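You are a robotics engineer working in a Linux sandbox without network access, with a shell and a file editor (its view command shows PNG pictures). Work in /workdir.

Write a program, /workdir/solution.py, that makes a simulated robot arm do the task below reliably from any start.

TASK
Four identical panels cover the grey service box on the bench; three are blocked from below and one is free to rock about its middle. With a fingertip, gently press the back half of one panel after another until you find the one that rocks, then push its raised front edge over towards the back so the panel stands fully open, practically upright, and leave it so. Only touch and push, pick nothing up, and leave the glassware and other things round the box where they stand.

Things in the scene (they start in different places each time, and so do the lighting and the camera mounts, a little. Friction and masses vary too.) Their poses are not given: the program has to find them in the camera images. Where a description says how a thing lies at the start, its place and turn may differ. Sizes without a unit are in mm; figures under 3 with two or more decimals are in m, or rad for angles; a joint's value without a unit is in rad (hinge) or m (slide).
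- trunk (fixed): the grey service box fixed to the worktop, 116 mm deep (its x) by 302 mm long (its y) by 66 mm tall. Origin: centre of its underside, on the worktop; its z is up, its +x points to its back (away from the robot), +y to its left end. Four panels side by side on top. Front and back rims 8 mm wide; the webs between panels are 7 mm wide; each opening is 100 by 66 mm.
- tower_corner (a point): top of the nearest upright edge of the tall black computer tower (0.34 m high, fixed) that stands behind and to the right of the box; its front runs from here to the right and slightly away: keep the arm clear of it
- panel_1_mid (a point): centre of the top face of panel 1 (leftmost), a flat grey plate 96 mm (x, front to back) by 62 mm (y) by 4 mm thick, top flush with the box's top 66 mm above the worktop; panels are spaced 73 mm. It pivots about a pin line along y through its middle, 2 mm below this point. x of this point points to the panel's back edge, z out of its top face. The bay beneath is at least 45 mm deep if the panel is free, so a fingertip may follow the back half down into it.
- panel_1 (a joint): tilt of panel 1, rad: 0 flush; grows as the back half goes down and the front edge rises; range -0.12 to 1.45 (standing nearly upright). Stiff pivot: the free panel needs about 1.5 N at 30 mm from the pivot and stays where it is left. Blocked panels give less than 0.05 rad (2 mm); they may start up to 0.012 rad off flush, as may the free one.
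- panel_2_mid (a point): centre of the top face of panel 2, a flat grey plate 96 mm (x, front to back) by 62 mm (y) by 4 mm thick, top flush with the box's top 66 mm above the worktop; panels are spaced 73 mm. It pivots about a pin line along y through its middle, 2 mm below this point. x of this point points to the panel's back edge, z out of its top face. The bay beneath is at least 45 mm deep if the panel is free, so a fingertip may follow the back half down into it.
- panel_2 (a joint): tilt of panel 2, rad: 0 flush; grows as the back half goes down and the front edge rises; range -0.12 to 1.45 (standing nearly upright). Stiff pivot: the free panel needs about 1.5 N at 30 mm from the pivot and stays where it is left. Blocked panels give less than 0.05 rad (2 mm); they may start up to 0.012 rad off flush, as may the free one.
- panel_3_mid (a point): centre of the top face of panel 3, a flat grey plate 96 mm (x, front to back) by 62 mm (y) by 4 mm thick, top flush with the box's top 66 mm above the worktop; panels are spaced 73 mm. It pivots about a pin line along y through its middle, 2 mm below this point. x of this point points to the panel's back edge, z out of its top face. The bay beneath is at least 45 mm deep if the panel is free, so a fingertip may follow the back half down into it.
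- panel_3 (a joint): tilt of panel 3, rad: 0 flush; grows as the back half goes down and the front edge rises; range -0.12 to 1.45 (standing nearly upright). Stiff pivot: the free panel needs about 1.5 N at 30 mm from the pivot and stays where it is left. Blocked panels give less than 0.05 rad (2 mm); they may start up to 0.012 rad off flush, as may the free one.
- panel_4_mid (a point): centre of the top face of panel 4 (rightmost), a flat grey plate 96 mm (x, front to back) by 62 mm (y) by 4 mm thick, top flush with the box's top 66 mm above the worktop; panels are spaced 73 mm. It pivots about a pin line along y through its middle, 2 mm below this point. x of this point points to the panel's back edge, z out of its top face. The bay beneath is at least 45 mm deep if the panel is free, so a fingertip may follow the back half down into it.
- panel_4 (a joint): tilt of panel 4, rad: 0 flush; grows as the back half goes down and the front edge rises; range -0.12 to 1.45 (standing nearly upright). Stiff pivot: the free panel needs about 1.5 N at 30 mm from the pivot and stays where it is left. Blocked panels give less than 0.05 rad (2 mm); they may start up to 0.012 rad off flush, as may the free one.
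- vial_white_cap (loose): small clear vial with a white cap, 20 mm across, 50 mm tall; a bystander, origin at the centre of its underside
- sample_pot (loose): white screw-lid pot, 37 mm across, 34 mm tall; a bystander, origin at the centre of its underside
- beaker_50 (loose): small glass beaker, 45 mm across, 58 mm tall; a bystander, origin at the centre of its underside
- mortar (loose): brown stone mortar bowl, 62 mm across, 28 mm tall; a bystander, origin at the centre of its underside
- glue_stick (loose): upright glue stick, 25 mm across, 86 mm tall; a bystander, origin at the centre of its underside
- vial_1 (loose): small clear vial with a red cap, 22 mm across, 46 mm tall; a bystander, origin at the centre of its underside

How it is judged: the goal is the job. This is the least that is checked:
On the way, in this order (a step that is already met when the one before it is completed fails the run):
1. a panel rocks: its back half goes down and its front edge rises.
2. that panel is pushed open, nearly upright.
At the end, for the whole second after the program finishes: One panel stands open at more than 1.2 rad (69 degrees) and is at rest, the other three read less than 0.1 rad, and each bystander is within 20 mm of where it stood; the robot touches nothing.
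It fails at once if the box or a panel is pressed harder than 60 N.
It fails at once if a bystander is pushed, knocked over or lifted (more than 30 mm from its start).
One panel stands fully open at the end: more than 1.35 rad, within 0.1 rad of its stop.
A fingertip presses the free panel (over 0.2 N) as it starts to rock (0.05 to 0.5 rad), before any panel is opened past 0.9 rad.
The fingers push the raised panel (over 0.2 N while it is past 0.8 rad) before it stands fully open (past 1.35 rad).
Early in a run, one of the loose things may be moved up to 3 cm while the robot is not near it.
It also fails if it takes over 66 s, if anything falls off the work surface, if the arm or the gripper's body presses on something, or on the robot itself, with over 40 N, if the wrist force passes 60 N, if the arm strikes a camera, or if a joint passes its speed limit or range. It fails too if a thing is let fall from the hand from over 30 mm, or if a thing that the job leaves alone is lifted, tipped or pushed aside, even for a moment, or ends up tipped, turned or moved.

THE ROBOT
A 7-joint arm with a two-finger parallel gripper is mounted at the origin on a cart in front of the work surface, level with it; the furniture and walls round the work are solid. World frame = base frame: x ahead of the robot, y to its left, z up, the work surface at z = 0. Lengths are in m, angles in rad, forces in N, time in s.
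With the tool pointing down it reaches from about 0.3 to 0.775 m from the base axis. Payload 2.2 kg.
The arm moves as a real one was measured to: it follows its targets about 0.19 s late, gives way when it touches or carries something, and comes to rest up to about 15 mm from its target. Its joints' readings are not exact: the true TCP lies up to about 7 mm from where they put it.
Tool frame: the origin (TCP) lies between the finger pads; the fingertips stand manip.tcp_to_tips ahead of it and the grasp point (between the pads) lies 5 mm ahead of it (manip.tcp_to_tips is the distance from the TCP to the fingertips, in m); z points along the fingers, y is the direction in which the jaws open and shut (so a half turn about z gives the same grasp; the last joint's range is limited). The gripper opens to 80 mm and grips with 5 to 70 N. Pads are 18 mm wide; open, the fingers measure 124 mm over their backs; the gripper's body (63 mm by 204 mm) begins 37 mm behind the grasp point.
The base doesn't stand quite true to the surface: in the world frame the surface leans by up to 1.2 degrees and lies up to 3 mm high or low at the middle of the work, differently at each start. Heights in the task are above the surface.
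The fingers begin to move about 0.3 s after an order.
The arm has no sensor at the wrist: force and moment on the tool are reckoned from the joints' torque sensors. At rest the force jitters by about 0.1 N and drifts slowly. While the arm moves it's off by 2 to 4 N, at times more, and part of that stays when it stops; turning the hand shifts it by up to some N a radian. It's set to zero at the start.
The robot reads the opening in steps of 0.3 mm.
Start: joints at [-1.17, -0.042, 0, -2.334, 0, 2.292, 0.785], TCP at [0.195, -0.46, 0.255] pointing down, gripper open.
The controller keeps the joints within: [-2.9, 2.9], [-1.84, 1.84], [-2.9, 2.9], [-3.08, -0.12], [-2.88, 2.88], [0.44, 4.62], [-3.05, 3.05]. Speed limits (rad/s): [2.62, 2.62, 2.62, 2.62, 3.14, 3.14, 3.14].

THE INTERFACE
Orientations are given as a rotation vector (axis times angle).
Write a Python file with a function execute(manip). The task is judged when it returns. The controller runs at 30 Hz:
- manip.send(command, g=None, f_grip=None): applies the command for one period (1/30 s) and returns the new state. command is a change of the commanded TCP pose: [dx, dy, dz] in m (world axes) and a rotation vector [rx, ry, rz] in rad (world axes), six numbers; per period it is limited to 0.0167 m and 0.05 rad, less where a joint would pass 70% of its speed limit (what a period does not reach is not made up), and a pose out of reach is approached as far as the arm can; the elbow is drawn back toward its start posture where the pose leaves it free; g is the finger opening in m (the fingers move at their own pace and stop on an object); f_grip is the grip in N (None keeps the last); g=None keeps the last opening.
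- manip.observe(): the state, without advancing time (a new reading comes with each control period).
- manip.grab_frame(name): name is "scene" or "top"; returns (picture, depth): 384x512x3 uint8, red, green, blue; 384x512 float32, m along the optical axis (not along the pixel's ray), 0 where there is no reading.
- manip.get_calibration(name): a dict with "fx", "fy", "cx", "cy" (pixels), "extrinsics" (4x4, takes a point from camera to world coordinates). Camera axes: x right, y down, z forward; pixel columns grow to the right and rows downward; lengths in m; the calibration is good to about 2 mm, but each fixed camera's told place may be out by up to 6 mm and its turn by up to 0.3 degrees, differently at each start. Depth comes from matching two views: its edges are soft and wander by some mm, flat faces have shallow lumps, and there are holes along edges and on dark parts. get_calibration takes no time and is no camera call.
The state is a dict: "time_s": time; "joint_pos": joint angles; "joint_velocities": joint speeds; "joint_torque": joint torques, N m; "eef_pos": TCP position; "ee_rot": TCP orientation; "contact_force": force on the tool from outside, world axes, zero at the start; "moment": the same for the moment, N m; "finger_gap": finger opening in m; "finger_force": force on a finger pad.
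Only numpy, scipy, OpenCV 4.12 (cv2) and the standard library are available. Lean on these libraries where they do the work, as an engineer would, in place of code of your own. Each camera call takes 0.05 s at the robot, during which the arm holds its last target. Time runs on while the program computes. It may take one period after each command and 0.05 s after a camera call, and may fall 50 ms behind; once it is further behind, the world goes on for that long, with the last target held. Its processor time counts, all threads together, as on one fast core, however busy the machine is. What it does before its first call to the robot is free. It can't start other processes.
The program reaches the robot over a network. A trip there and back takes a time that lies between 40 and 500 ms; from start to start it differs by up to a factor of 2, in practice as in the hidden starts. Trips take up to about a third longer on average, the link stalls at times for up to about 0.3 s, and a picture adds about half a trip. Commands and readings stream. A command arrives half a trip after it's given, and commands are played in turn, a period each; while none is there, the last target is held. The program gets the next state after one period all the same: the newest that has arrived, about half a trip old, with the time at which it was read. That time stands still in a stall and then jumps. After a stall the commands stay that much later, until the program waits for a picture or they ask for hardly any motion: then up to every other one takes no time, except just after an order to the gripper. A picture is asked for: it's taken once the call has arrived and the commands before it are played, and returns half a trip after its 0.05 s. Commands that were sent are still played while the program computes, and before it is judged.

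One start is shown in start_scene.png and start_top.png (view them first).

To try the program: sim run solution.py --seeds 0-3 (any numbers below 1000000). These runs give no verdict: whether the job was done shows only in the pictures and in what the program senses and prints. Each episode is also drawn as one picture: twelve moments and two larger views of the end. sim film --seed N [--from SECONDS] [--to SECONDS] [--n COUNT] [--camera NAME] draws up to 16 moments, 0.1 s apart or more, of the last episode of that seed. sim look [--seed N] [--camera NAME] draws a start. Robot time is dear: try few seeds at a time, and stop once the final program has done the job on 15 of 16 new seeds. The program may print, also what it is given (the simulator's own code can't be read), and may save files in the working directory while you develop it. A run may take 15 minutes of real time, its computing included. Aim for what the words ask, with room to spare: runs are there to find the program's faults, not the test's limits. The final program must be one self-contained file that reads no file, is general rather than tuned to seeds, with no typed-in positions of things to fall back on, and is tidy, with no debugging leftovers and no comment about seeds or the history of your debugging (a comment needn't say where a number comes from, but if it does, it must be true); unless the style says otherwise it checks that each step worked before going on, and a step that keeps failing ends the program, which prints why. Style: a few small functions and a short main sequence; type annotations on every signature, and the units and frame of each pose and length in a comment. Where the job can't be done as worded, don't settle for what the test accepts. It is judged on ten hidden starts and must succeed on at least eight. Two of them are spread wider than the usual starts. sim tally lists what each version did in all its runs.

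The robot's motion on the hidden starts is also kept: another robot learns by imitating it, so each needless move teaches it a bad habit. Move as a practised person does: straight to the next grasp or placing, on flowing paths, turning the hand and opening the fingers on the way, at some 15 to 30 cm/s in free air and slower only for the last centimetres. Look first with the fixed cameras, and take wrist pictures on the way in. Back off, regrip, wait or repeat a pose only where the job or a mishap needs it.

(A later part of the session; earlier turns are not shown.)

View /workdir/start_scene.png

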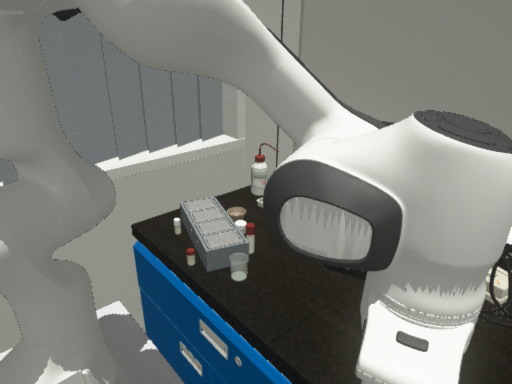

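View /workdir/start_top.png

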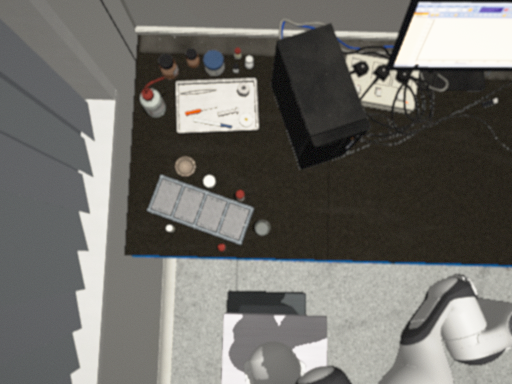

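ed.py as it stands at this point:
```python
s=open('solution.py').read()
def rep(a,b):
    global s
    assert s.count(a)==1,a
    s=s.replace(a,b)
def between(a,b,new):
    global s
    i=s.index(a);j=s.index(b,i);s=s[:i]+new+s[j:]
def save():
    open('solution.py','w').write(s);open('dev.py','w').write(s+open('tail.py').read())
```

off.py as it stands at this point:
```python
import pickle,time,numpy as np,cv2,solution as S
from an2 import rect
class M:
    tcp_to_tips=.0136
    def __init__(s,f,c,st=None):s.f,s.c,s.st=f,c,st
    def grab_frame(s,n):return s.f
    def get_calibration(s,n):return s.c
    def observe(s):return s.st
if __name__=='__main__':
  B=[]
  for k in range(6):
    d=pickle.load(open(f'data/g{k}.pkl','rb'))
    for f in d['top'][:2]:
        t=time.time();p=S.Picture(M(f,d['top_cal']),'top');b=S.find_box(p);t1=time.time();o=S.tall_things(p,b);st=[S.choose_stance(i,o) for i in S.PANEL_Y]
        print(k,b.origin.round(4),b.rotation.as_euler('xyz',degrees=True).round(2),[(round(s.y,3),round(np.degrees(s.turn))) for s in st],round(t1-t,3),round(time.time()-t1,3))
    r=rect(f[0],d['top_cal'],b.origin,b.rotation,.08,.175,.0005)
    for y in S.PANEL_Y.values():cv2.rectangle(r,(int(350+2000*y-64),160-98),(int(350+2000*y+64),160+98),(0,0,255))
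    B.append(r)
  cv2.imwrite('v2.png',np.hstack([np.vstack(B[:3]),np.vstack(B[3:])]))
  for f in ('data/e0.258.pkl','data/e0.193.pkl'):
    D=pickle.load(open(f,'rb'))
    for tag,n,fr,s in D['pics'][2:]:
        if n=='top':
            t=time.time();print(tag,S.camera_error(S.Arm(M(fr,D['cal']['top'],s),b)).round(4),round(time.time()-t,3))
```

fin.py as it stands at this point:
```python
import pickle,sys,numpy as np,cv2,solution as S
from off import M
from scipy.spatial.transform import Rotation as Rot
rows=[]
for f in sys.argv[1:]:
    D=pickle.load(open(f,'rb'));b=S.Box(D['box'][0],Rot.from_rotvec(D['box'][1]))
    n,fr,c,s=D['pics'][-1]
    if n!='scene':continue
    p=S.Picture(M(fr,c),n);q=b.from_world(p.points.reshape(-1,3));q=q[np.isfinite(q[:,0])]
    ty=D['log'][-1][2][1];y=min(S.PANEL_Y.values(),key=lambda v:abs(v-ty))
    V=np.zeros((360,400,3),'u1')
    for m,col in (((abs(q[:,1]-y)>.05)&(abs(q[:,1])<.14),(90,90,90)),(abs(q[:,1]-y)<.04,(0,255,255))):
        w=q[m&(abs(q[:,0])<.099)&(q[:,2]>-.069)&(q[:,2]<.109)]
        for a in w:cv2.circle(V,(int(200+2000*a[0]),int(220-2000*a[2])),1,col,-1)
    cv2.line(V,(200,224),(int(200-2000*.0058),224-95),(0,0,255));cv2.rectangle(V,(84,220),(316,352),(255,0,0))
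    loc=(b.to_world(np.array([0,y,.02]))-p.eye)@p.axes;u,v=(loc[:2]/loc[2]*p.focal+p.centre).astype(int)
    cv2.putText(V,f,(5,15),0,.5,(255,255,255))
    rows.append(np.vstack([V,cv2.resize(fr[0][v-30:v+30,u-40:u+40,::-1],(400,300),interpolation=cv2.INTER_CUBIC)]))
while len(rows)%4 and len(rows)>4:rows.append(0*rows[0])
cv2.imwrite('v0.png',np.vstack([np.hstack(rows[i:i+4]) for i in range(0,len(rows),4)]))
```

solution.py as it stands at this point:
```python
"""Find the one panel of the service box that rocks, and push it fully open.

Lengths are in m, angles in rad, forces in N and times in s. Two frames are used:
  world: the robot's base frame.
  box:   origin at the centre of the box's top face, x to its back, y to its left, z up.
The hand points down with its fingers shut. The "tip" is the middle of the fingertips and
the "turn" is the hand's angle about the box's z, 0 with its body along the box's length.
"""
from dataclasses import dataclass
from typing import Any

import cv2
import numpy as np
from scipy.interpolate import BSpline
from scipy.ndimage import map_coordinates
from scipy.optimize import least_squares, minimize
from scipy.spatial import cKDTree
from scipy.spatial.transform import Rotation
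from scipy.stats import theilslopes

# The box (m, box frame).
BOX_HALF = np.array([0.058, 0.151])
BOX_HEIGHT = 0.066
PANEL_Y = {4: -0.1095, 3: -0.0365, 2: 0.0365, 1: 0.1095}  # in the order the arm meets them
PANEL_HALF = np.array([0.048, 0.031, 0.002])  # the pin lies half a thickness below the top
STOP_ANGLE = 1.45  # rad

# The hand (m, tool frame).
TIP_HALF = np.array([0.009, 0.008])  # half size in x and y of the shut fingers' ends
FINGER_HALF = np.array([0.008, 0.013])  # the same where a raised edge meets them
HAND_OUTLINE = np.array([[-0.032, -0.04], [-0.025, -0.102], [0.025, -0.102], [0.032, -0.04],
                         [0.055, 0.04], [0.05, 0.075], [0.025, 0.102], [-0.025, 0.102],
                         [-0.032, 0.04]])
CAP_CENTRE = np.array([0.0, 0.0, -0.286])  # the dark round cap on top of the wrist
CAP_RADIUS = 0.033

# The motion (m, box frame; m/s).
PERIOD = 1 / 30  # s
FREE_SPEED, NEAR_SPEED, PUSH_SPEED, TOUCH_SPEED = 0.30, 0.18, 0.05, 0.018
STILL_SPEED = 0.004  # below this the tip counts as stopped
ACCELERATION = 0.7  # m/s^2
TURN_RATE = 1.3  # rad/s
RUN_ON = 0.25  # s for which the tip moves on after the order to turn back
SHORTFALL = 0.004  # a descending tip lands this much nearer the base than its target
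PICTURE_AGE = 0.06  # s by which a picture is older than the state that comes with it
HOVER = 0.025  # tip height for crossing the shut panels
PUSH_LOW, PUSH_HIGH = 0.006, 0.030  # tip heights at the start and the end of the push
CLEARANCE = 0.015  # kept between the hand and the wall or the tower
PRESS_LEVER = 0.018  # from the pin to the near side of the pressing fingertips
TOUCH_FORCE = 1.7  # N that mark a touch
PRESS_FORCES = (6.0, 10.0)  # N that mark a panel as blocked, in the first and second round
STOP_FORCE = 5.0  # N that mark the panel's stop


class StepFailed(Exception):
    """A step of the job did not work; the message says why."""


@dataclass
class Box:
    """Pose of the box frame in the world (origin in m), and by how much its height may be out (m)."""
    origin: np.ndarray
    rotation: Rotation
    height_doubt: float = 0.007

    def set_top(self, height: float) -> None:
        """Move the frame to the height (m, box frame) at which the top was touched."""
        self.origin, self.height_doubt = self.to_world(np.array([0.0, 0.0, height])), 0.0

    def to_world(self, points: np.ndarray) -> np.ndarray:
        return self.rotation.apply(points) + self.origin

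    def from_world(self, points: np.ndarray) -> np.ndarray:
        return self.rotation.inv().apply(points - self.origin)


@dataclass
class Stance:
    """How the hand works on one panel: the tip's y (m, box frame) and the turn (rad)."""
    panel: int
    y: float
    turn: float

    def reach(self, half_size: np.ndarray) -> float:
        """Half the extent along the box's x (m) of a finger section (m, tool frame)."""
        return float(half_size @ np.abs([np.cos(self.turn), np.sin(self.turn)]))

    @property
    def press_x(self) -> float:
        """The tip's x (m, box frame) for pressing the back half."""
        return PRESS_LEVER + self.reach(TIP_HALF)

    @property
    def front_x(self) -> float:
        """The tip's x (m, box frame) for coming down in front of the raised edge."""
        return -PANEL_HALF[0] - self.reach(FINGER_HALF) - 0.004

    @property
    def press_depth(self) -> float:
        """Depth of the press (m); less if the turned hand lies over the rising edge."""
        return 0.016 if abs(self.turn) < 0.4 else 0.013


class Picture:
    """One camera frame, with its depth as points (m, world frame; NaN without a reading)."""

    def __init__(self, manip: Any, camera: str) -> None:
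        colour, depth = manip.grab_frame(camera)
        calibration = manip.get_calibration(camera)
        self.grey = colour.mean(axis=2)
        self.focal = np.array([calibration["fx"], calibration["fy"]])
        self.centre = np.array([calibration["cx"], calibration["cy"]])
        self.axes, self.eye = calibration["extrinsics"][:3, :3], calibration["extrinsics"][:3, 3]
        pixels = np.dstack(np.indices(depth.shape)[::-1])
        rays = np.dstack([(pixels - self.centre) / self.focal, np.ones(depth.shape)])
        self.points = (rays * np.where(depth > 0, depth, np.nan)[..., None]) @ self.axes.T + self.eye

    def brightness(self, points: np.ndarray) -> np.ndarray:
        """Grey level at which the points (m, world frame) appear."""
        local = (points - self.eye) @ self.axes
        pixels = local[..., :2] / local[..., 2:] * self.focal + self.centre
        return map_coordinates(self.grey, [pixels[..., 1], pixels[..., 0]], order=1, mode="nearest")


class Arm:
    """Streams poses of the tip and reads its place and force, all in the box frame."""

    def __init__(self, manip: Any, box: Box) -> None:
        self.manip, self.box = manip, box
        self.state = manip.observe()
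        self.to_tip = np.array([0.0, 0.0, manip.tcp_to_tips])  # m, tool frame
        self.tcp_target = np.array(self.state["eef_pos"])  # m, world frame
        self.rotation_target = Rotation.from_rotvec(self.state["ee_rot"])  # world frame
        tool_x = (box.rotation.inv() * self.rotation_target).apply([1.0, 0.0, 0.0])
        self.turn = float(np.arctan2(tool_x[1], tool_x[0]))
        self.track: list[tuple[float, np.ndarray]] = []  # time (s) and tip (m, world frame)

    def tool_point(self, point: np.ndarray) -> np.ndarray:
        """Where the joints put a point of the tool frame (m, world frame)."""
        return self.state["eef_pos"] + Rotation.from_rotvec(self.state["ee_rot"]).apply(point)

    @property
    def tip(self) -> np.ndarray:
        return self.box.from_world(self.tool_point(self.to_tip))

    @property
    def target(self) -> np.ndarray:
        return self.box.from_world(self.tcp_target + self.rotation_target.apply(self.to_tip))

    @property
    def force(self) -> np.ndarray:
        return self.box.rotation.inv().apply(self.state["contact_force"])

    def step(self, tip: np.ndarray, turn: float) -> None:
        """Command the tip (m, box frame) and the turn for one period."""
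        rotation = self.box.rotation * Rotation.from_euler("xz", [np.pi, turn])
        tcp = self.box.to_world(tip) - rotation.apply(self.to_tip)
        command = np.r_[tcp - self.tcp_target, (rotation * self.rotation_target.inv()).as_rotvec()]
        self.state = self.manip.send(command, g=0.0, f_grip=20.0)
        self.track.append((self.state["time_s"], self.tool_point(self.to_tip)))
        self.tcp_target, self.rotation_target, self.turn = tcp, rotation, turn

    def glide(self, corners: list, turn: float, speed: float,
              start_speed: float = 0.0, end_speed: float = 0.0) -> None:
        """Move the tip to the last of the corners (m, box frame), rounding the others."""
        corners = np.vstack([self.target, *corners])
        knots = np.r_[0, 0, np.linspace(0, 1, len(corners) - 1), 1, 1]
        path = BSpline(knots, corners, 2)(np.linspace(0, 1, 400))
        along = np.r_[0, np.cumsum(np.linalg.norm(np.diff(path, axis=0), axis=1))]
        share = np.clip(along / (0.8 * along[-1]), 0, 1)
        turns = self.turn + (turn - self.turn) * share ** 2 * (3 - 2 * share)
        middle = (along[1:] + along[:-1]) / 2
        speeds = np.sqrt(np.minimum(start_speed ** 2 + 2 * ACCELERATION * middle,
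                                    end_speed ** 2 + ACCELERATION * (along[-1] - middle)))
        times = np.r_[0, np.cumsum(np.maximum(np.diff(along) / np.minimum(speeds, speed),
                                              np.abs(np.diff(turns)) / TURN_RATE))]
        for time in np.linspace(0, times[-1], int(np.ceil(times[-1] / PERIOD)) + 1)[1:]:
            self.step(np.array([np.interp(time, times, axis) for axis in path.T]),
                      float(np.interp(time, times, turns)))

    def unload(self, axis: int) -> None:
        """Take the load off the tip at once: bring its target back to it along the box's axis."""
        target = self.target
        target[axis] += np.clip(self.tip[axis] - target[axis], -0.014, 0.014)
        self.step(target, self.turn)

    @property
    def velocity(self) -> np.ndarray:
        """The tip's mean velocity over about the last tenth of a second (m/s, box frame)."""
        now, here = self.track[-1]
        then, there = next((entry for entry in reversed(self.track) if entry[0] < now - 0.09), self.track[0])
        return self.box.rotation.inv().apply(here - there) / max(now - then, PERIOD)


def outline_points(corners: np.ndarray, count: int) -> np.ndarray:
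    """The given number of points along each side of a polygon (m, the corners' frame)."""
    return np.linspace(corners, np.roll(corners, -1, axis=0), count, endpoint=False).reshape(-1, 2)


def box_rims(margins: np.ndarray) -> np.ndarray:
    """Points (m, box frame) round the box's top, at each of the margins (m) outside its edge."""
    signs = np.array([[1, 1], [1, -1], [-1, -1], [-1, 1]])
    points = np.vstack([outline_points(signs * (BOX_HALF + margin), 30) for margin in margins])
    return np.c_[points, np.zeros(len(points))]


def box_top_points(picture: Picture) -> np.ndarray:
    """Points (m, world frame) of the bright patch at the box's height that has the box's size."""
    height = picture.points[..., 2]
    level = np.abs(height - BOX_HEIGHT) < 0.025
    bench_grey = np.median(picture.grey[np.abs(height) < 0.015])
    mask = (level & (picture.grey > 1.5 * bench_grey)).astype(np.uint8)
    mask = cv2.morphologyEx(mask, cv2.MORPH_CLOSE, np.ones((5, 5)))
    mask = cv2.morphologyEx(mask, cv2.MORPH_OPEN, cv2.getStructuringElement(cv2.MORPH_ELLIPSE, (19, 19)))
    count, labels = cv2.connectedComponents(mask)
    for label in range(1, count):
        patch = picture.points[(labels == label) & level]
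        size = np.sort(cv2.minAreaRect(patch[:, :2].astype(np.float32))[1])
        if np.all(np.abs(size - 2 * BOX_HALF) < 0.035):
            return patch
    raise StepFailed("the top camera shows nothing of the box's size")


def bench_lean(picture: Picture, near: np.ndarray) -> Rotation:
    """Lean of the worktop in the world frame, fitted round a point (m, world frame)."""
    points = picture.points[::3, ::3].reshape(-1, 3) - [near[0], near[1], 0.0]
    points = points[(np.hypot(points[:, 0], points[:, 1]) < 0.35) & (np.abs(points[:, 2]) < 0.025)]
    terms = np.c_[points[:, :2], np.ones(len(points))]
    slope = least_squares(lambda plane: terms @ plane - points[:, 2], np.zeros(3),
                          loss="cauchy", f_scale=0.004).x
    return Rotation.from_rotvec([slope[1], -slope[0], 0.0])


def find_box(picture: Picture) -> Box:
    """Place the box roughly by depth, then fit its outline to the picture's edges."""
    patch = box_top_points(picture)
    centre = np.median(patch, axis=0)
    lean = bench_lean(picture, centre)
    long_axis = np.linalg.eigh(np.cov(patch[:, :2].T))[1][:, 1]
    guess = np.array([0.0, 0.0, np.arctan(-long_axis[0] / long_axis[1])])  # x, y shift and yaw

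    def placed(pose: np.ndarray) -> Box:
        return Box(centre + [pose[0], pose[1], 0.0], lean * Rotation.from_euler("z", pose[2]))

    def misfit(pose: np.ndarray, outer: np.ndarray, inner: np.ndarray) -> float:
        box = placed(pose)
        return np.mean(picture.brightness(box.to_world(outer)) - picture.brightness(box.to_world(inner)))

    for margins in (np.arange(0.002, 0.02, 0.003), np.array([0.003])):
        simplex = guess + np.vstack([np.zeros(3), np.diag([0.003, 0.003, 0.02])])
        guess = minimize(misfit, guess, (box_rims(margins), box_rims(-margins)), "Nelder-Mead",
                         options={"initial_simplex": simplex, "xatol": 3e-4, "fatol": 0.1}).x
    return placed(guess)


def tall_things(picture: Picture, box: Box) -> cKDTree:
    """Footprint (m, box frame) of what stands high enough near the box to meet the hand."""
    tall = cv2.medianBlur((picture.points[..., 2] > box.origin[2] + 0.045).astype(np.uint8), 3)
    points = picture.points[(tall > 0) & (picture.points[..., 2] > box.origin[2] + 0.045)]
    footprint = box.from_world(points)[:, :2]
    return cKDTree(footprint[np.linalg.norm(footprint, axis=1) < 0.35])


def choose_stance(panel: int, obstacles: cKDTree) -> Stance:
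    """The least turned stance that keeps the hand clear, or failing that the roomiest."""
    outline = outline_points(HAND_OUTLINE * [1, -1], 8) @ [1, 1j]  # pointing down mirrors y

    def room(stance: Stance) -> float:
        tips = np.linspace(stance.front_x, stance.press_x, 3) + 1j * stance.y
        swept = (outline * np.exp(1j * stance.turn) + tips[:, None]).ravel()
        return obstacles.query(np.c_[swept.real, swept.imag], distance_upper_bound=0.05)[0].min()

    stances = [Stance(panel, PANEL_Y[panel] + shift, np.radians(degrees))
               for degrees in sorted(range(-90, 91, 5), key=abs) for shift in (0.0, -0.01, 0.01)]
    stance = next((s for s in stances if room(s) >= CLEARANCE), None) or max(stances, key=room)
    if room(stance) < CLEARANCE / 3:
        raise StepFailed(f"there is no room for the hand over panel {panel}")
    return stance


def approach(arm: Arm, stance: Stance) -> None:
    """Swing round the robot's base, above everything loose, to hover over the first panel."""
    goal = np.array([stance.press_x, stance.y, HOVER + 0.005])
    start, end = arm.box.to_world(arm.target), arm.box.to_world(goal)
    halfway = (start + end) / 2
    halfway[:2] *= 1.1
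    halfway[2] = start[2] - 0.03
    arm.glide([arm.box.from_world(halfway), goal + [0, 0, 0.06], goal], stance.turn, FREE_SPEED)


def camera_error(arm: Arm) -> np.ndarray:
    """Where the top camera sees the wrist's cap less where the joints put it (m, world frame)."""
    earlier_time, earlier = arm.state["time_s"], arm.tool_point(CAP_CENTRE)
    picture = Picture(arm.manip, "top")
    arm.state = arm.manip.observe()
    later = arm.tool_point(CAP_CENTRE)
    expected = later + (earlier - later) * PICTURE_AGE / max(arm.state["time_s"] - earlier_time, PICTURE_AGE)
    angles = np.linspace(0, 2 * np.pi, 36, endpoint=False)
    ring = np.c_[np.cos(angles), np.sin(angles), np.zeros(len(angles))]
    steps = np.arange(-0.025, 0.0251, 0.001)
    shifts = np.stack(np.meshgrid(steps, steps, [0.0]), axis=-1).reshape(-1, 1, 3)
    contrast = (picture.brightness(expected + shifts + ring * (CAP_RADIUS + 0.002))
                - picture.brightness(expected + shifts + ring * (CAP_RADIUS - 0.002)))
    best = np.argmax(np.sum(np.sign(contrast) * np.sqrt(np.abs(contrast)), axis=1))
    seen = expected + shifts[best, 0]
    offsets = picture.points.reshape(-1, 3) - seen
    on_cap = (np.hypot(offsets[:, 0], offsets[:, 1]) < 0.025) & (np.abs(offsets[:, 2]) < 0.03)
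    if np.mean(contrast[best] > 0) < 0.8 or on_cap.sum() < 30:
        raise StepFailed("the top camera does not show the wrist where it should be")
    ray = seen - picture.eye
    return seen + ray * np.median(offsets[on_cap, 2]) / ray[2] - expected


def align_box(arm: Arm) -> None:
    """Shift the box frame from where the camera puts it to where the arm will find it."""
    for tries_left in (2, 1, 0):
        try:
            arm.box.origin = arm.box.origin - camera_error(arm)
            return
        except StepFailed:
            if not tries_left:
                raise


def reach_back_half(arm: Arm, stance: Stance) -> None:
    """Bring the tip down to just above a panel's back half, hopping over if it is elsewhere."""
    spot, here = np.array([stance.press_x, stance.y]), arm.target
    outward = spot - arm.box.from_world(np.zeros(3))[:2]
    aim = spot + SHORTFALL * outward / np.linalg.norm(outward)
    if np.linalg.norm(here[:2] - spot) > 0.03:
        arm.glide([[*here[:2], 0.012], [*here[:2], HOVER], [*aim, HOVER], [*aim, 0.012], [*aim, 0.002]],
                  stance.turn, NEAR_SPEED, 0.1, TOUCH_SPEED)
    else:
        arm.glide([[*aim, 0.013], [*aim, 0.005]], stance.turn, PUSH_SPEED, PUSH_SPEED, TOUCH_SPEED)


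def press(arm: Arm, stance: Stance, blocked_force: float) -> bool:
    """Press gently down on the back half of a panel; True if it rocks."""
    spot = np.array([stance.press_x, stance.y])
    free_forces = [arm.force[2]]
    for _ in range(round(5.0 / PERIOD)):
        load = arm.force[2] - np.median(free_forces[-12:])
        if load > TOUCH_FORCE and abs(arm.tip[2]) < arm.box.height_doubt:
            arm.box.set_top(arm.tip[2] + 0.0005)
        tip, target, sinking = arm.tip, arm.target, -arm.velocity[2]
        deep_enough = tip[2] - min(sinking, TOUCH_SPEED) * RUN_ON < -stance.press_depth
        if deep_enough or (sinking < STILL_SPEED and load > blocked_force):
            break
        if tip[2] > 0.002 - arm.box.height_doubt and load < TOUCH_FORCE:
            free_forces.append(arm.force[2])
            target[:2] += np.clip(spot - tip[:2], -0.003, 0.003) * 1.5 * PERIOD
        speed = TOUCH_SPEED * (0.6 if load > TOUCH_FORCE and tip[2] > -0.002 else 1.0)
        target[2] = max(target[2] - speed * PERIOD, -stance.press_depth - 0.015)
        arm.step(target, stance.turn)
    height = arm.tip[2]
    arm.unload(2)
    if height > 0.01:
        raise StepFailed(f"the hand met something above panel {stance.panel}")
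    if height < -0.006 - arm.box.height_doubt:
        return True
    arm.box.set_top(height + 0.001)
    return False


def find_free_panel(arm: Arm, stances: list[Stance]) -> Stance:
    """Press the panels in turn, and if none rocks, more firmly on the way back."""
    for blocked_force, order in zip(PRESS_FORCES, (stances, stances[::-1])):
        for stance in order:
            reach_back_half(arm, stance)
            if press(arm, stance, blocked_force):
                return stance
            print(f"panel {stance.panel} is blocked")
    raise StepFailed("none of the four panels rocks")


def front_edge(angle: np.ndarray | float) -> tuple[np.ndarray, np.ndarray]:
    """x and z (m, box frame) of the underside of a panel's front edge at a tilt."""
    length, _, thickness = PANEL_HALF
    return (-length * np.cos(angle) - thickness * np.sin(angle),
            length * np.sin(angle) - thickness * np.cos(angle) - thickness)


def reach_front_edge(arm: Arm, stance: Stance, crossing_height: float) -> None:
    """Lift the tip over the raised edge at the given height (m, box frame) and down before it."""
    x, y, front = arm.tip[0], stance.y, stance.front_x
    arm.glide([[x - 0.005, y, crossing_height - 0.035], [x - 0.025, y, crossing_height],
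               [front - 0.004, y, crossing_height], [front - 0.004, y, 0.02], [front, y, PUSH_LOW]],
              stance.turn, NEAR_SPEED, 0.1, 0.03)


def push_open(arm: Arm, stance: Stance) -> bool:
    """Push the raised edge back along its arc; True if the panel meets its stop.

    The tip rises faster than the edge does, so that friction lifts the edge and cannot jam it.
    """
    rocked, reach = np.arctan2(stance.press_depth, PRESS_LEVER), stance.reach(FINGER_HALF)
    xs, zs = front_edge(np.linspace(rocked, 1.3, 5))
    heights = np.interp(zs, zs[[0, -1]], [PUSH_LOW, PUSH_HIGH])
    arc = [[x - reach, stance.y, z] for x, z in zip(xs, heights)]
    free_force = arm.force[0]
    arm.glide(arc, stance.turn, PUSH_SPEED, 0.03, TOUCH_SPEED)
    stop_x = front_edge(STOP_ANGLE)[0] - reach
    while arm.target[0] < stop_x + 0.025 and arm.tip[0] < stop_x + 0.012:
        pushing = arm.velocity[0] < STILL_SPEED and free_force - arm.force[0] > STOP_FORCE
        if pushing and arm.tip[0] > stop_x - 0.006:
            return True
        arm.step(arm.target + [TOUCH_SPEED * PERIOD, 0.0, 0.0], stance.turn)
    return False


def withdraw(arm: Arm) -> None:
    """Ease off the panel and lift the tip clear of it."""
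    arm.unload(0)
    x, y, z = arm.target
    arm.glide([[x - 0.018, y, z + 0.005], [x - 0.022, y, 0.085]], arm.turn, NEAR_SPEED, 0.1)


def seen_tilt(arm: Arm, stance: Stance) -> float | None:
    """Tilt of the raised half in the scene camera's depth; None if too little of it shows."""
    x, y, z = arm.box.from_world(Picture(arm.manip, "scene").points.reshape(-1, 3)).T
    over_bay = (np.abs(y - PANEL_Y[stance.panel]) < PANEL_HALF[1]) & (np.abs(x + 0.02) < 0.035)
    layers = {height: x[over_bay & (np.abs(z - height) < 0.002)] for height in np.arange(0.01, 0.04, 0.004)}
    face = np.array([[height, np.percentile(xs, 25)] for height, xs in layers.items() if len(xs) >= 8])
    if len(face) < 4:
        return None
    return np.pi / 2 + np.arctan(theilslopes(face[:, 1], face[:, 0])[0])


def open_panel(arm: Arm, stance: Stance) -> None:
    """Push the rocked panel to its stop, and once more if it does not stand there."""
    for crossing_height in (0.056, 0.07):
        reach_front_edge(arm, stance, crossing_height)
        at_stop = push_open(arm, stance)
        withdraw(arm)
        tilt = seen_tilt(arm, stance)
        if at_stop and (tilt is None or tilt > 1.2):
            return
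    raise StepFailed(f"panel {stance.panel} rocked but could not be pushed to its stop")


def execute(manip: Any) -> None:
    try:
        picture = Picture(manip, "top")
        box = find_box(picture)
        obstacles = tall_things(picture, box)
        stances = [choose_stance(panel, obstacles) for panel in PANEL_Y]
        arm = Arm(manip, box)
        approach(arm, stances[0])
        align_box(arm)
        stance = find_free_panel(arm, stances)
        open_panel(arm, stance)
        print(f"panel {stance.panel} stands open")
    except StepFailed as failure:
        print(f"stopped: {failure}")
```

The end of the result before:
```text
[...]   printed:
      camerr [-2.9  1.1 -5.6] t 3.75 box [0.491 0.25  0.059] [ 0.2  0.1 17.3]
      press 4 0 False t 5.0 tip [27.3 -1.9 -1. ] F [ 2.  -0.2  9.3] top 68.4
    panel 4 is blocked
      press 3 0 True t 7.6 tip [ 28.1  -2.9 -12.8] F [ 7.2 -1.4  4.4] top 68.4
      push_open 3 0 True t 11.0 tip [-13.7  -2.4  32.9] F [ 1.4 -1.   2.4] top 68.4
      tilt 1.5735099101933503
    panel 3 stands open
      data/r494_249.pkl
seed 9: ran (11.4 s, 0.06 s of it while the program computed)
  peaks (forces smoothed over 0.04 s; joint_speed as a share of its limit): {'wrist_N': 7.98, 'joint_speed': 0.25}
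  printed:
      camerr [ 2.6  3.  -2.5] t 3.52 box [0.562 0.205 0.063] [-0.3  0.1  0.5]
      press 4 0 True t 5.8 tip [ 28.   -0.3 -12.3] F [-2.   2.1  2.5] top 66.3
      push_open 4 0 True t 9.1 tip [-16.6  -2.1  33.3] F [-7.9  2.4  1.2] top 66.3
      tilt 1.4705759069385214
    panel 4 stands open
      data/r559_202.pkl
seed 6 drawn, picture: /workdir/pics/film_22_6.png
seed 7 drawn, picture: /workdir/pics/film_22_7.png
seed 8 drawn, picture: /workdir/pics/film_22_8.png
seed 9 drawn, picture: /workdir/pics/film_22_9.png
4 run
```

```bash
cd /workdir; python3 - <<'E'
from ed import *
between('HAND_OUTLINE =','CAP_CENTRE','''HAND_OUTLINE = np.array([[-0.046, -0.02], [-0.025, -0.102], [0.025, -0.102], [0.046, -0.02],
                         [0.055, 0.04], [0.05, 0.075], [0.025, 0.102], [-0.025, 0.102],
                         [-0.046, 0.02]])  # body and wrist, seen along the fingers
''')
between('''        corners = np.vstack([self.target''','''        middle =''','''        path, along, turns = rounded_path([self.target, *corners], self.turn, turn)
''')
rep('''def outline_points''','''def rounded_path(corners: list, first_turn: float,
                 last_turn: float) -> tuple[np.ndarray, np.ndarray, np.ndarray]:
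    """Points (m, box frame) of a smooth path, their distance along it (m) and the turn at each."""
    knots = np.r_[0, 0, np.linspace(0, 1, len(corners) - 1), 1, 1]
    path = BSpline(knots, np.array(corners), 2)(np.linspace(0, 1, 400))
    along = np.r_[0, np.cumsum(np.linalg.norm(np.diff(path, axis=0), axis=1))]
    share = np.clip(along / (0.8 * along[-1]), 0, 1)
    return path, along, first_turn + (last_turn - first_turn) * share ** 2 * (3 - 2 * share)


def outline_points''')
between('def tall_things','def camera_error','''def tall_things(picture: Picture, arm: Arm) -> cKDTree:
    """Footprint (m, box frame) of what stands high enough to meet the hand, bar the arm itself."""
    tall = picture.points[..., 2] > arm.box.origin[2] + 0.045
    points = picture.points[tall & (cv2.medianBlur(tall.astype(np.uint8), 3) > 0)]
    tcp = arm.state["eef_pos"][:2]
    on_arm = np.clip(points[:, :2] @ tcp / (tcp @ tcp), 0, 1)[:, None] * tcp
    footprint = arm.box.from_world(points[np.linalg.norm(points[:, :2] - on_arm, axis=1) > 0.22])[:, :2]
    return cKDTree(footprint[np.linalg.norm(footprint, axis=1) < 0.6])


def room(obstacles: cKDTree, tips: np.ndarray, turns: np.ndarray) -> float:
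    """Least gap (m, up to 0.05) between the obstacles and the hand at the tips (m, box frame)."""
    outline = outline_points(HAND_OUTLINE, 8) @ [1, -1j]  # pointing down mirrors the tool's y
    swept = (outline * np.exp(1j * turns[:, None]) + tips[:, :1] + 1j * tips[:, 1:2]).ravel()
    return min(obstacles.query(np.c_[swept.real, swept.imag], distance_upper_bound=0.05)[0].min(), 0.05)


def choose_stance(panel: int, obstacles: cKDTree) -> Stance:
    """The least turned stance that keeps the hand clear, or failing that the roomiest."""
    def gap(stance: Stance) -> float:
        tips = np.linspace([stance.front_x, stance.y], [stance.press_x, stance.y], 3)
        return min(room(obstacles, tips, np.full(3, stance.turn)), CLEARANCE)

    stances = [Stance(panel, PANEL_Y[panel] + shift, np.radians(degrees))
               for degrees in sorted(range(-90, 91, 5), key=abs) for shift in (0.0, -0.01, 0.01)]
    stance = next((s for s in stances if gap(s) == CLEARANCE), None) or max(stances, key=gap)
    if gap(stance) < CLEARANCE / 3:
        raise StepFailed(f"there is no room for the hand over panel {panel}")
    return stance


def approach(arm: Arm, stance: Stance, obstacles: cKDTree) -> None:
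    """Swing over the loose things to the first panel, as directly as the tower allows."""
    goal = np.array([stance.press_x, stance.y, HOVER + 0.005])
    inward = arm.box.from_world(np.zeros(3)) - goal
    inward *= [1, 1, 0] / np.linalg.norm(inward[:2])

    def route(pull_in: float) -> list:
        entry = goal + pull_in * inward + [0, 0, 0.09]
        return [arm.target * 0.3 + entry * 0.7 + [0, 0, 0.03], goal + pull_in / 4 * inward + [0, 0, 0.06], goal]

    def gap(corners: list) -> float:
        path, _, turns = rounded_path([arm.target, *corners], arm.turn, stance.turn)
        return round(min(room(obstacles, path[::10], turns[::10]), 2 * CLEARANCE), 3)

    arm.glide(max(map(route, np.arange(0.0, 0.25, 0.04)), key=gap), stance.turn, FREE_SPEED)


''')
between('def align_box','def reach_back_half','''def look(measure: Callable[[], Any]) -> Any:
    """Make a measurement from a new picture, up to three times if it fails."""
    for _ in range(2):
        with suppress(StepFailed):
            return measure()
    return measure()


''')
rep('''from dataclasses import dataclass
from typing import Any''','''from contextlib import suppress
from dataclasses import dataclass
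from typing import Any, Callable''')
rep('''def execute(''','''def survey(manip: Any) -> tuple[Arm, cKDTree]:
    """Find the box and the tall things round it; returns the arm, set to the box frame, and these."""
    picture = Picture(manip, "top")
    arm = Arm(manip, find_box(picture))
    return arm, tall_things(picture, arm)


def execute(''')
between('''        picture = Picture(manip, "top")
        box = find''','''        stance = find_free''','''        arm, obstacles = look(lambda: survey(manip))
        stances = [choose_stance(panel, obstacles) for panel in PANEL_Y]
        approach(arm, stances[0], obstacles)
        arm.box.origin -= look(lambda: camera_error(arm))
''')
save()
E
cat > syn.py <<'E'
import pickle,numpy as np,solution as S,time,cv2
from off import M
from scipy.spatial.transform import Rotation as Rot
d=pickle.load(open('data/g0.pkl','rb'));m=M(d['top'][0],d['top_cal'],d['s']);p=S.Picture(m,'top')
V=np.zeros((900,900,3),'u1');px=lambda q:np.c_[(.55-q[:,1])*800,(.95-q[:,0])*800].astype(np.int32)
for x in (.44,.5,.56,.6):
  for y in (.06,.12,.2,.28,.31):
    out=[]
    for a in (-28,0,28):
        b=S.Box(np.array([x,y,.066]),Rot.from_euler('z',a,degrees=True));arm=S.Arm(m,b);t=time.time();o=S.tall_things(p,arm)
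        ring=b.from_world(b.to_world(S.box_rims(np.array([0.]))))
        g=o.query(np.vstack([ring[:,:2],[[0,-.2]]]))[0].min()
        if g<.02:out.append('box infeasible'.ljust(44));continue
        try:st=[S.choose_stance(i,o) for i in S.PANEL_Y]
        except S.StepFailed as e:out.append(str(e).ljust(44));continue
        R=[]
        arm.glide=lambda c,turn,v:R.append(S.rounded_path([arm.target,*c],arm.turn,turn))
        S.approach(arm,st[0],o);t=time.time()-t;P,al,T=R[0];W=b.to_world(P)
        cv2.polylines(V,[px(W)],False,(0,255,0))
        hop=min(S.room(o,*S.rounded_path([[s.press_x+.004,s.y,z] for s,z in((u,0),(u,.012),(u,.025),(v,.025),(v,.012),(v,0))],u.turn,v.turn)[::2]) for u,v in zip(st,st[1:]))
        out.append(f"{[round(np.degrees(s.turn)) for s in st]} ap{S.room(o,P,T)*1e3:.0f} hop{hop*1e3:.0f} r{np.hypot(*W[:,:2].T).min():.2f} t{t:.2f}".ljust(44))
    print(x,y,*out)
for q in px(b.to_world(np.c_[o.data,0*o.data[:,0]])):cv2.circle(V,tuple(q.tolist()),1,(255,255,255))
cv2.imwrite('v1.png',V)
E
python3 syn.py; python3 fin.py data/r*.pkl
```

View /workdir/v1.png

View /workdir/v0.png

```text
0.44 0.06 [0, 0, 0, 0] ap50 hop50 r0.39 t0.03          [0, 0, 0, 0] ap50 hop50 r0.42 t0.05          [0, 0, 0, 0] ap17 hop14 r0.32 t0.03         
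0.44 0.12 [0, 0, 0, 0] ap50 hop50 r0.37 t0.03          [0, 0, 0, 0] ap50 hop50 r0.40 t0.05          [0, 0, 0, 0] ap32 hop33 r0.41 t0.03         
0.44 0.2 [0, 0, 0, 0] ap50 hop50 r0.35 t0.04          [0, 0, 0, 0] ap50 hop50 r0.38 t0.05          [0, 0, 0, 0] ap50 hop50 r0.39 t0.03         
0.44 0.28 [0, 0, 0, -40] ap50 hop50 r0.33 t0.06        [0, 0, 0, -60] ap50 hop22 r0.36 t0.08        [0, 0, 0, 30] ap50 hop17 r0.38 t0.05        
0.44 0.31 box infeasible                               box infeasible                               box infeasible                              
0.5 0.06 [0, 0, 0, 0] ap50 hop50 r0.42 t0.03          [0, 0, 0, 0] ap21 hop16 r0.34 t0.03          box infeasible                              
0.5 0.12 [0, 0, 0, 0] ap50 hop50 r0.40 t0.04          [0, 0, 0, 0] ap28 hop24 r0.40 t0.05          box infeasible                              
0.5 0.2 [0, 0, 0, 0] ap50 hop50 r0.38 t0.04          [0, 0, 0, 0] ap50 hop50 r0.40 t0.05          [0, 0, 0, 0] ap39 hop50 r0.41 t0.04         
0.5 0.28 [0, 0, 0, -45] ap50 hop50 r0.36 t0.07        [0, 0, 0, -60] ap50 hop17 r0.39 t0.07        [0, 0, 0, 35] ap50 hop13 r0.40 t0.06        
0.5 0.31 box infeasible                               box infeasible                               box infeasible                              
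0.56 0.06 [0, 0, 0, 0] ap26 hop15 r0.38 t0.03          box infeasible                               box infeasible                              
0.56 0.12 [0, 0, 0, 0] ap47 hop43 r0.43 t0.04          [-40, 0, 0, 0] ap18 hop9 r0.36 t0.04         box infeasible                              
0.56 0.2 [0, 0, 0, 0] ap50 hop50 r0.41 t0.04          [0, 0, 0, 0] ap35 hop47 r0.42 t0.03          [0, 0, 0, 0] ap33 hop50 r0.39 t0.04         
0.56 0.28 [0, 0, 0, -50] ap50 hop35 r0.39 t0.05        [0, 0, 0, -60] ap50 hop17 r0.41 t0.08        [0, 0, 0, 30] ap37 hop16 r0.41 t0.06        
0.56 0.31 box infeasible                               box infeasible                               box infeasible                              
0.6 0.06 box infeasible                               box infeasible                               box infeasible                              
0.6 0.12 [0, 0, 0, 0] ap15 hop11 r0.37 t0.04          box infeasible                               box infeasible                              
0.6 0.2 [0, 0, 0, 0] ap50 hop35 r0.42 t0.04          [0, 0, 0, 0] ap31 hop34 r0.39 t0.03          [0, 0, 0, 0] ap28 hop41 r0.38 t0.05         
0.6 0.28 [0, 0, 0, -75] ap50 hop22 r0.40 t0.05        [0, 0, 0, -60] ap35 hop21 r0.42 t0.04        [0, 0, 0, 30] ap38 hop18 r0.40 t0.06        
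0.6 0.31 box infeasible                               box infeasible                               box infeasible
```

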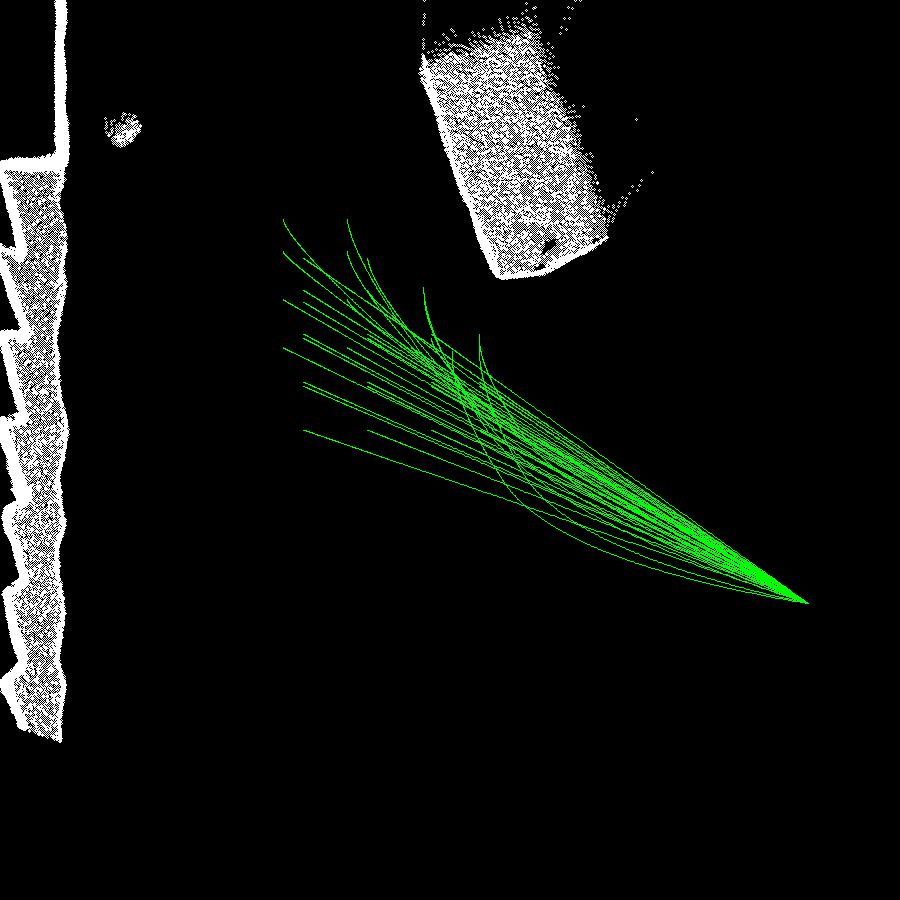

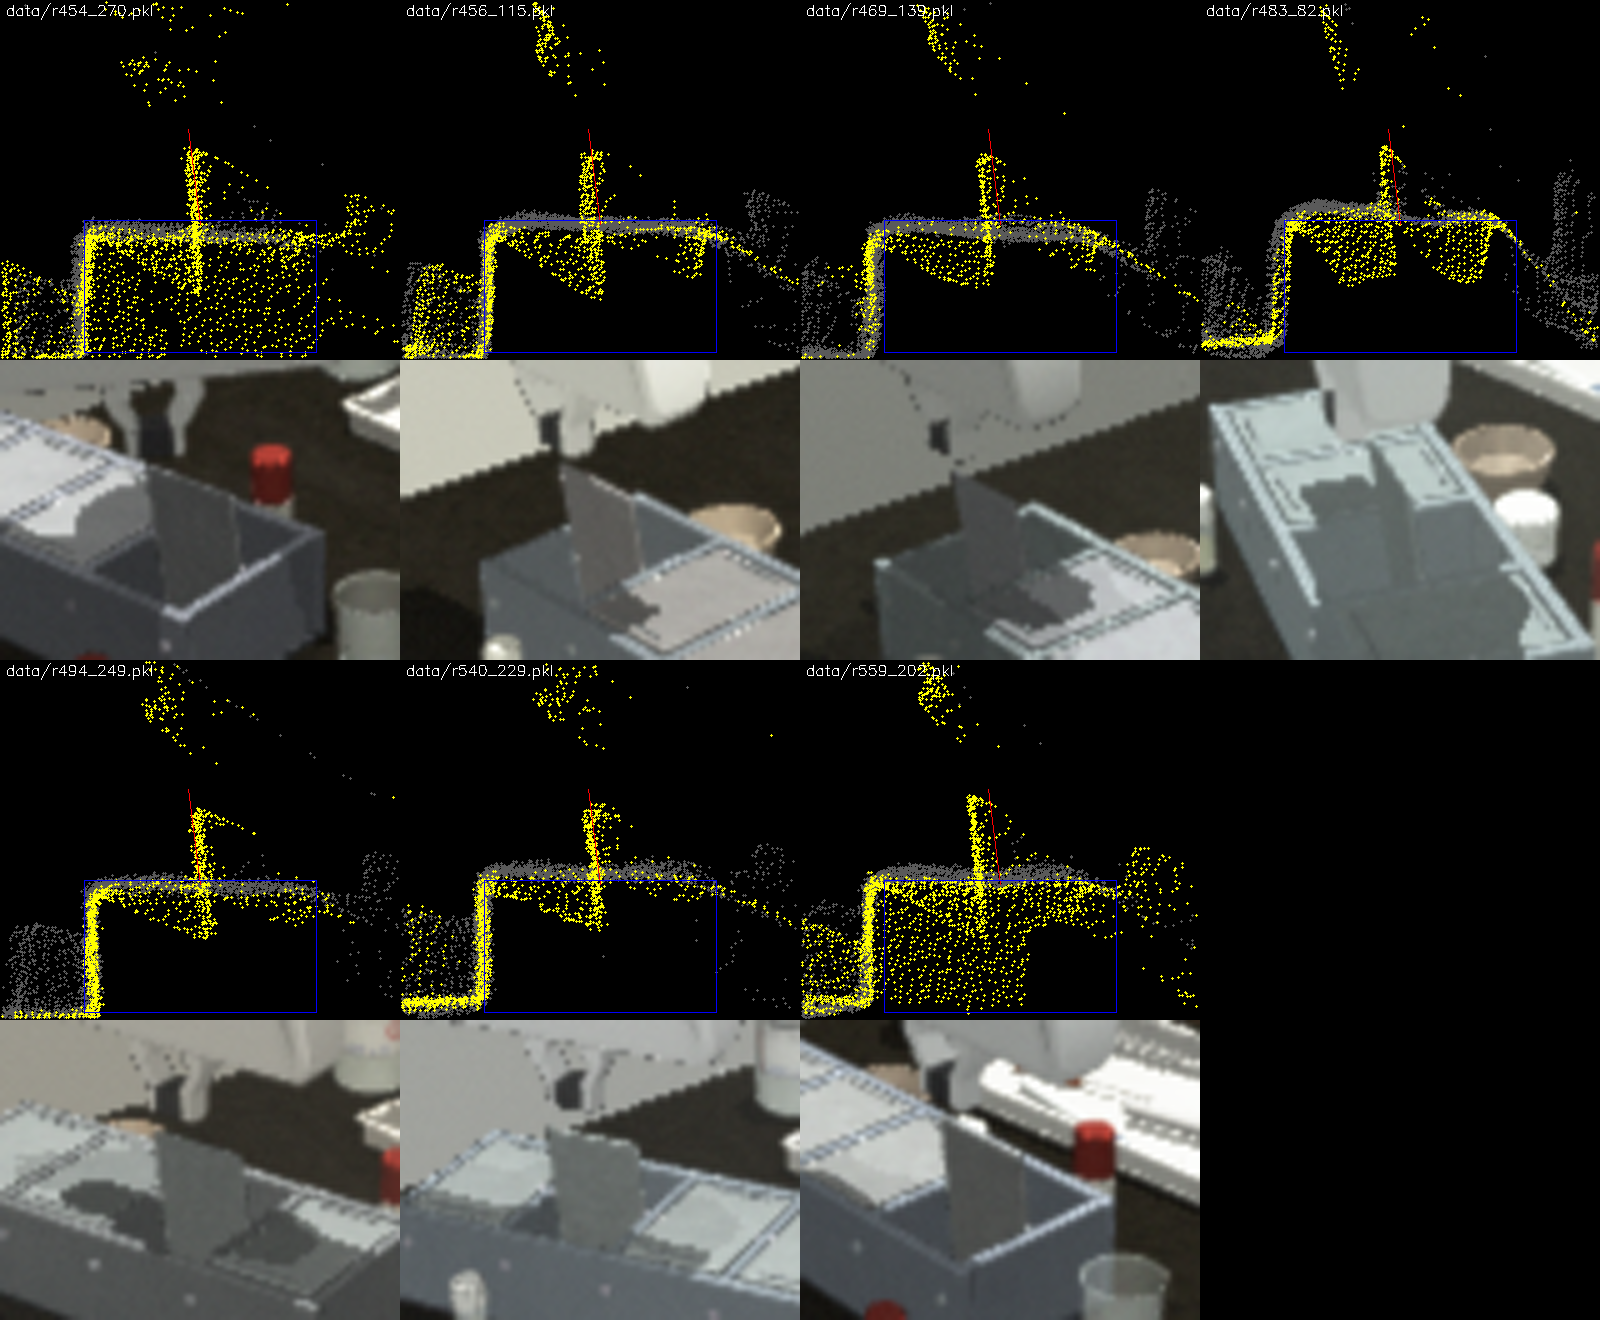

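```bash
cd /workdir; python3 - <<'E'
from ed import *
rep('CLEARANCE = 0.015','CLEARANCE = 0.02')
rep('sorted(range(-90, 91, 5), key=abs)','sorted(TURNS, key=abs)')
rep('TURN_RATE = 1.3  # rad/s\n','TURN_RATE = 1.3  # rad/s\nTURNS = range(-55, 91, 5)  # degrees; further clockwise the last joint nears its limit\n')
rep('CLEARANCE / 3','CLEARANCE / 4')
between('def reach_front_edge','def push_open','''def reach_front_edge(arm: Arm, stance: Stance) -> None:
    """Take the tip out of the bay, over the raised edge and down in front of it."""
    (x, _, z), y, front = arm.tip, stance.y, stance.front_x
    way_out = [[x - 0.005, y, 0.02], [x - 0.025, y, CROSSING]] if z < 0 else []
    way_down = [[front - 0.004, y, CROSSING], [front - 0.004, y, 0.02], [front, y, PUSH_LOW]]
    arm.glide(way_out + way_down, stance.turn, NEAR_SPEED, 0.1, 0.03)


''')
rep('''    for crossing_height in (0.056, 0.07):
        reach_front_edge(arm, stance, crossing_height)''','''    for _ in range(2):
        reach_front_edge(arm, stance)''')
rep('PUSH_LOW, PUSH_HIGH =','CROSSING = 0.056  # tip height for crossing the raised edge\nPUSH_LOW, PUSH_HIGH =')
save()
E
(cat dev.py; cat <<'E'
_ffp=find_free_panel
def find_free_panel(arm,st):
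    print([(s.panel,round(s.y,3),round(np.degrees(s.turn))) for s in st])
    for s in st[2:]:
        reach_back_half(arm,s);press(arm,s,6.)
    reach_back_half(arm,st[3]);arm.glide([[.027,st[3].y,.03],[st[3].front_x,st[3].y,.03],[st[3].front_x,st[3].y,.006]],st[3].turn,.15)
    for _ in range(12):arm.step(arm.target,arm.turn)
    print('front of 1',arm.tip,arm.force,arm.state['joint_pos'])
    return _ffp(arm,st)
_po=push_open;_c=[0]
def push_open(arm,st):
    _c[0]+=1
    if _c[0]>1:return _po(arm,st)
    arm.glide([[-.045,st.y,.008],[-.036,st.y,.02]],st.turn,.05);return False
E
) > devA.py
(cat dev.py; echo "PRESS_FORCES=(6.0,10.0)
_pr=press;_c=[0]
def press(arm,st,f):
    _c[0]+=1
    if _c[0]==1:st=Stance(st.panel,st.y,st.turn)
    return _pr(arm,st,f)
_ffp=find_free_panel
def find_free_panel(arm,st):
    reach_back_half(arm,st[0]);press(arm,st[0],6.)
    for s in st:
        reach_back_half(arm,s)
        if press(arm,s,10.):return s") > devB.py
sim run devA.py --seeds 5; sim run devB.py --seeds 3
```

```text
seed 5: ran (21.01 s, 0.07 s of it while the program computed)
  peaks (forces smoothed over 0.04 s; joint_speed as a share of its limit): {'wrist_N': 12.53, 'joint_speed': 0.33}
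  printed:
      camerr [ -3.    1.8 -11.9] t 3.59 box [0.451 0.271 0.059] [ 1.3 -0.3 10.9]
    [(4, -0.11, 0), (3, -0.036, 0), (2, 0.036, 0), (1, 0.1, 40)]
      press 2 0 False t 5.7 tip [27.9 -3.4 -1. ] F [-5.3 -6.4 10.4] top 70.3
      press 1 40 False t 7.6 tip [ 30.8 -12.   -1. ] F [-6.8 -7.3  9. ] top 70.0
    front of 1 [-0.06350441  0.09795432  0.00667617] [-0.38487995 -4.34521948  1.97025681] [ 0.62203834  0.33390289  0.12526942 -2.35042492 -0.06546544  2.68519496
      0.67760904]
      press 4 0 True t 13.1 tip [ 28.6   0.2 -12.9] F [-2.1 -3.3  3.8] top 70.0
      tilt None
      push_open 4 0 True t 18.8 tip [-14.5   0.6  31.3] F [-6.6 -3.2  0.8] top 70.0
      tilt 1.5703727141496608
    panel 4 stands open
      data/r454_270.pkl
seed 5 drawn, picture: /workdir/pics/film_23_5.png
1 run
seed 3: ran (14.61 s, 0.09 s of it while the program computed)
  peaks (forces smoothed over 0.04 s; joint_speed as a share of its limit): {'wrist_N': 12.74, 'joint_speed': 0.27}
  printed:
      camerr [-1.5 -2.1 -3.7] t 3.23 box [0.461 0.188 0.062] [ 0.2 -1.2 -8.3]
      press 4 0 False t 4.8 tip [28.2 -0.3 -1. ] F [-6.8 -2.  10.2] top 64.7
      press 4 0 False t 6.1 tip [30.4 -0.3 -1. ] F [-5.1 -1.1  9.3] top 64.7
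      press 3 0 True t 8.8 tip [ 28.7  -1.8 -12. ] F [-2.  -0.8  2.4] top 64.7
      push_open 3 0 True t 12.3 tip [-13.1   0.   31.1] F [-7.   0.1 -1.1] top 64.7
      tilt 1.475265035642877
    panel 3 stands open
      data/r462_190.pkl
seed 3 drawn, picture: /workdir/pics/film_24_3.png
1 run
```

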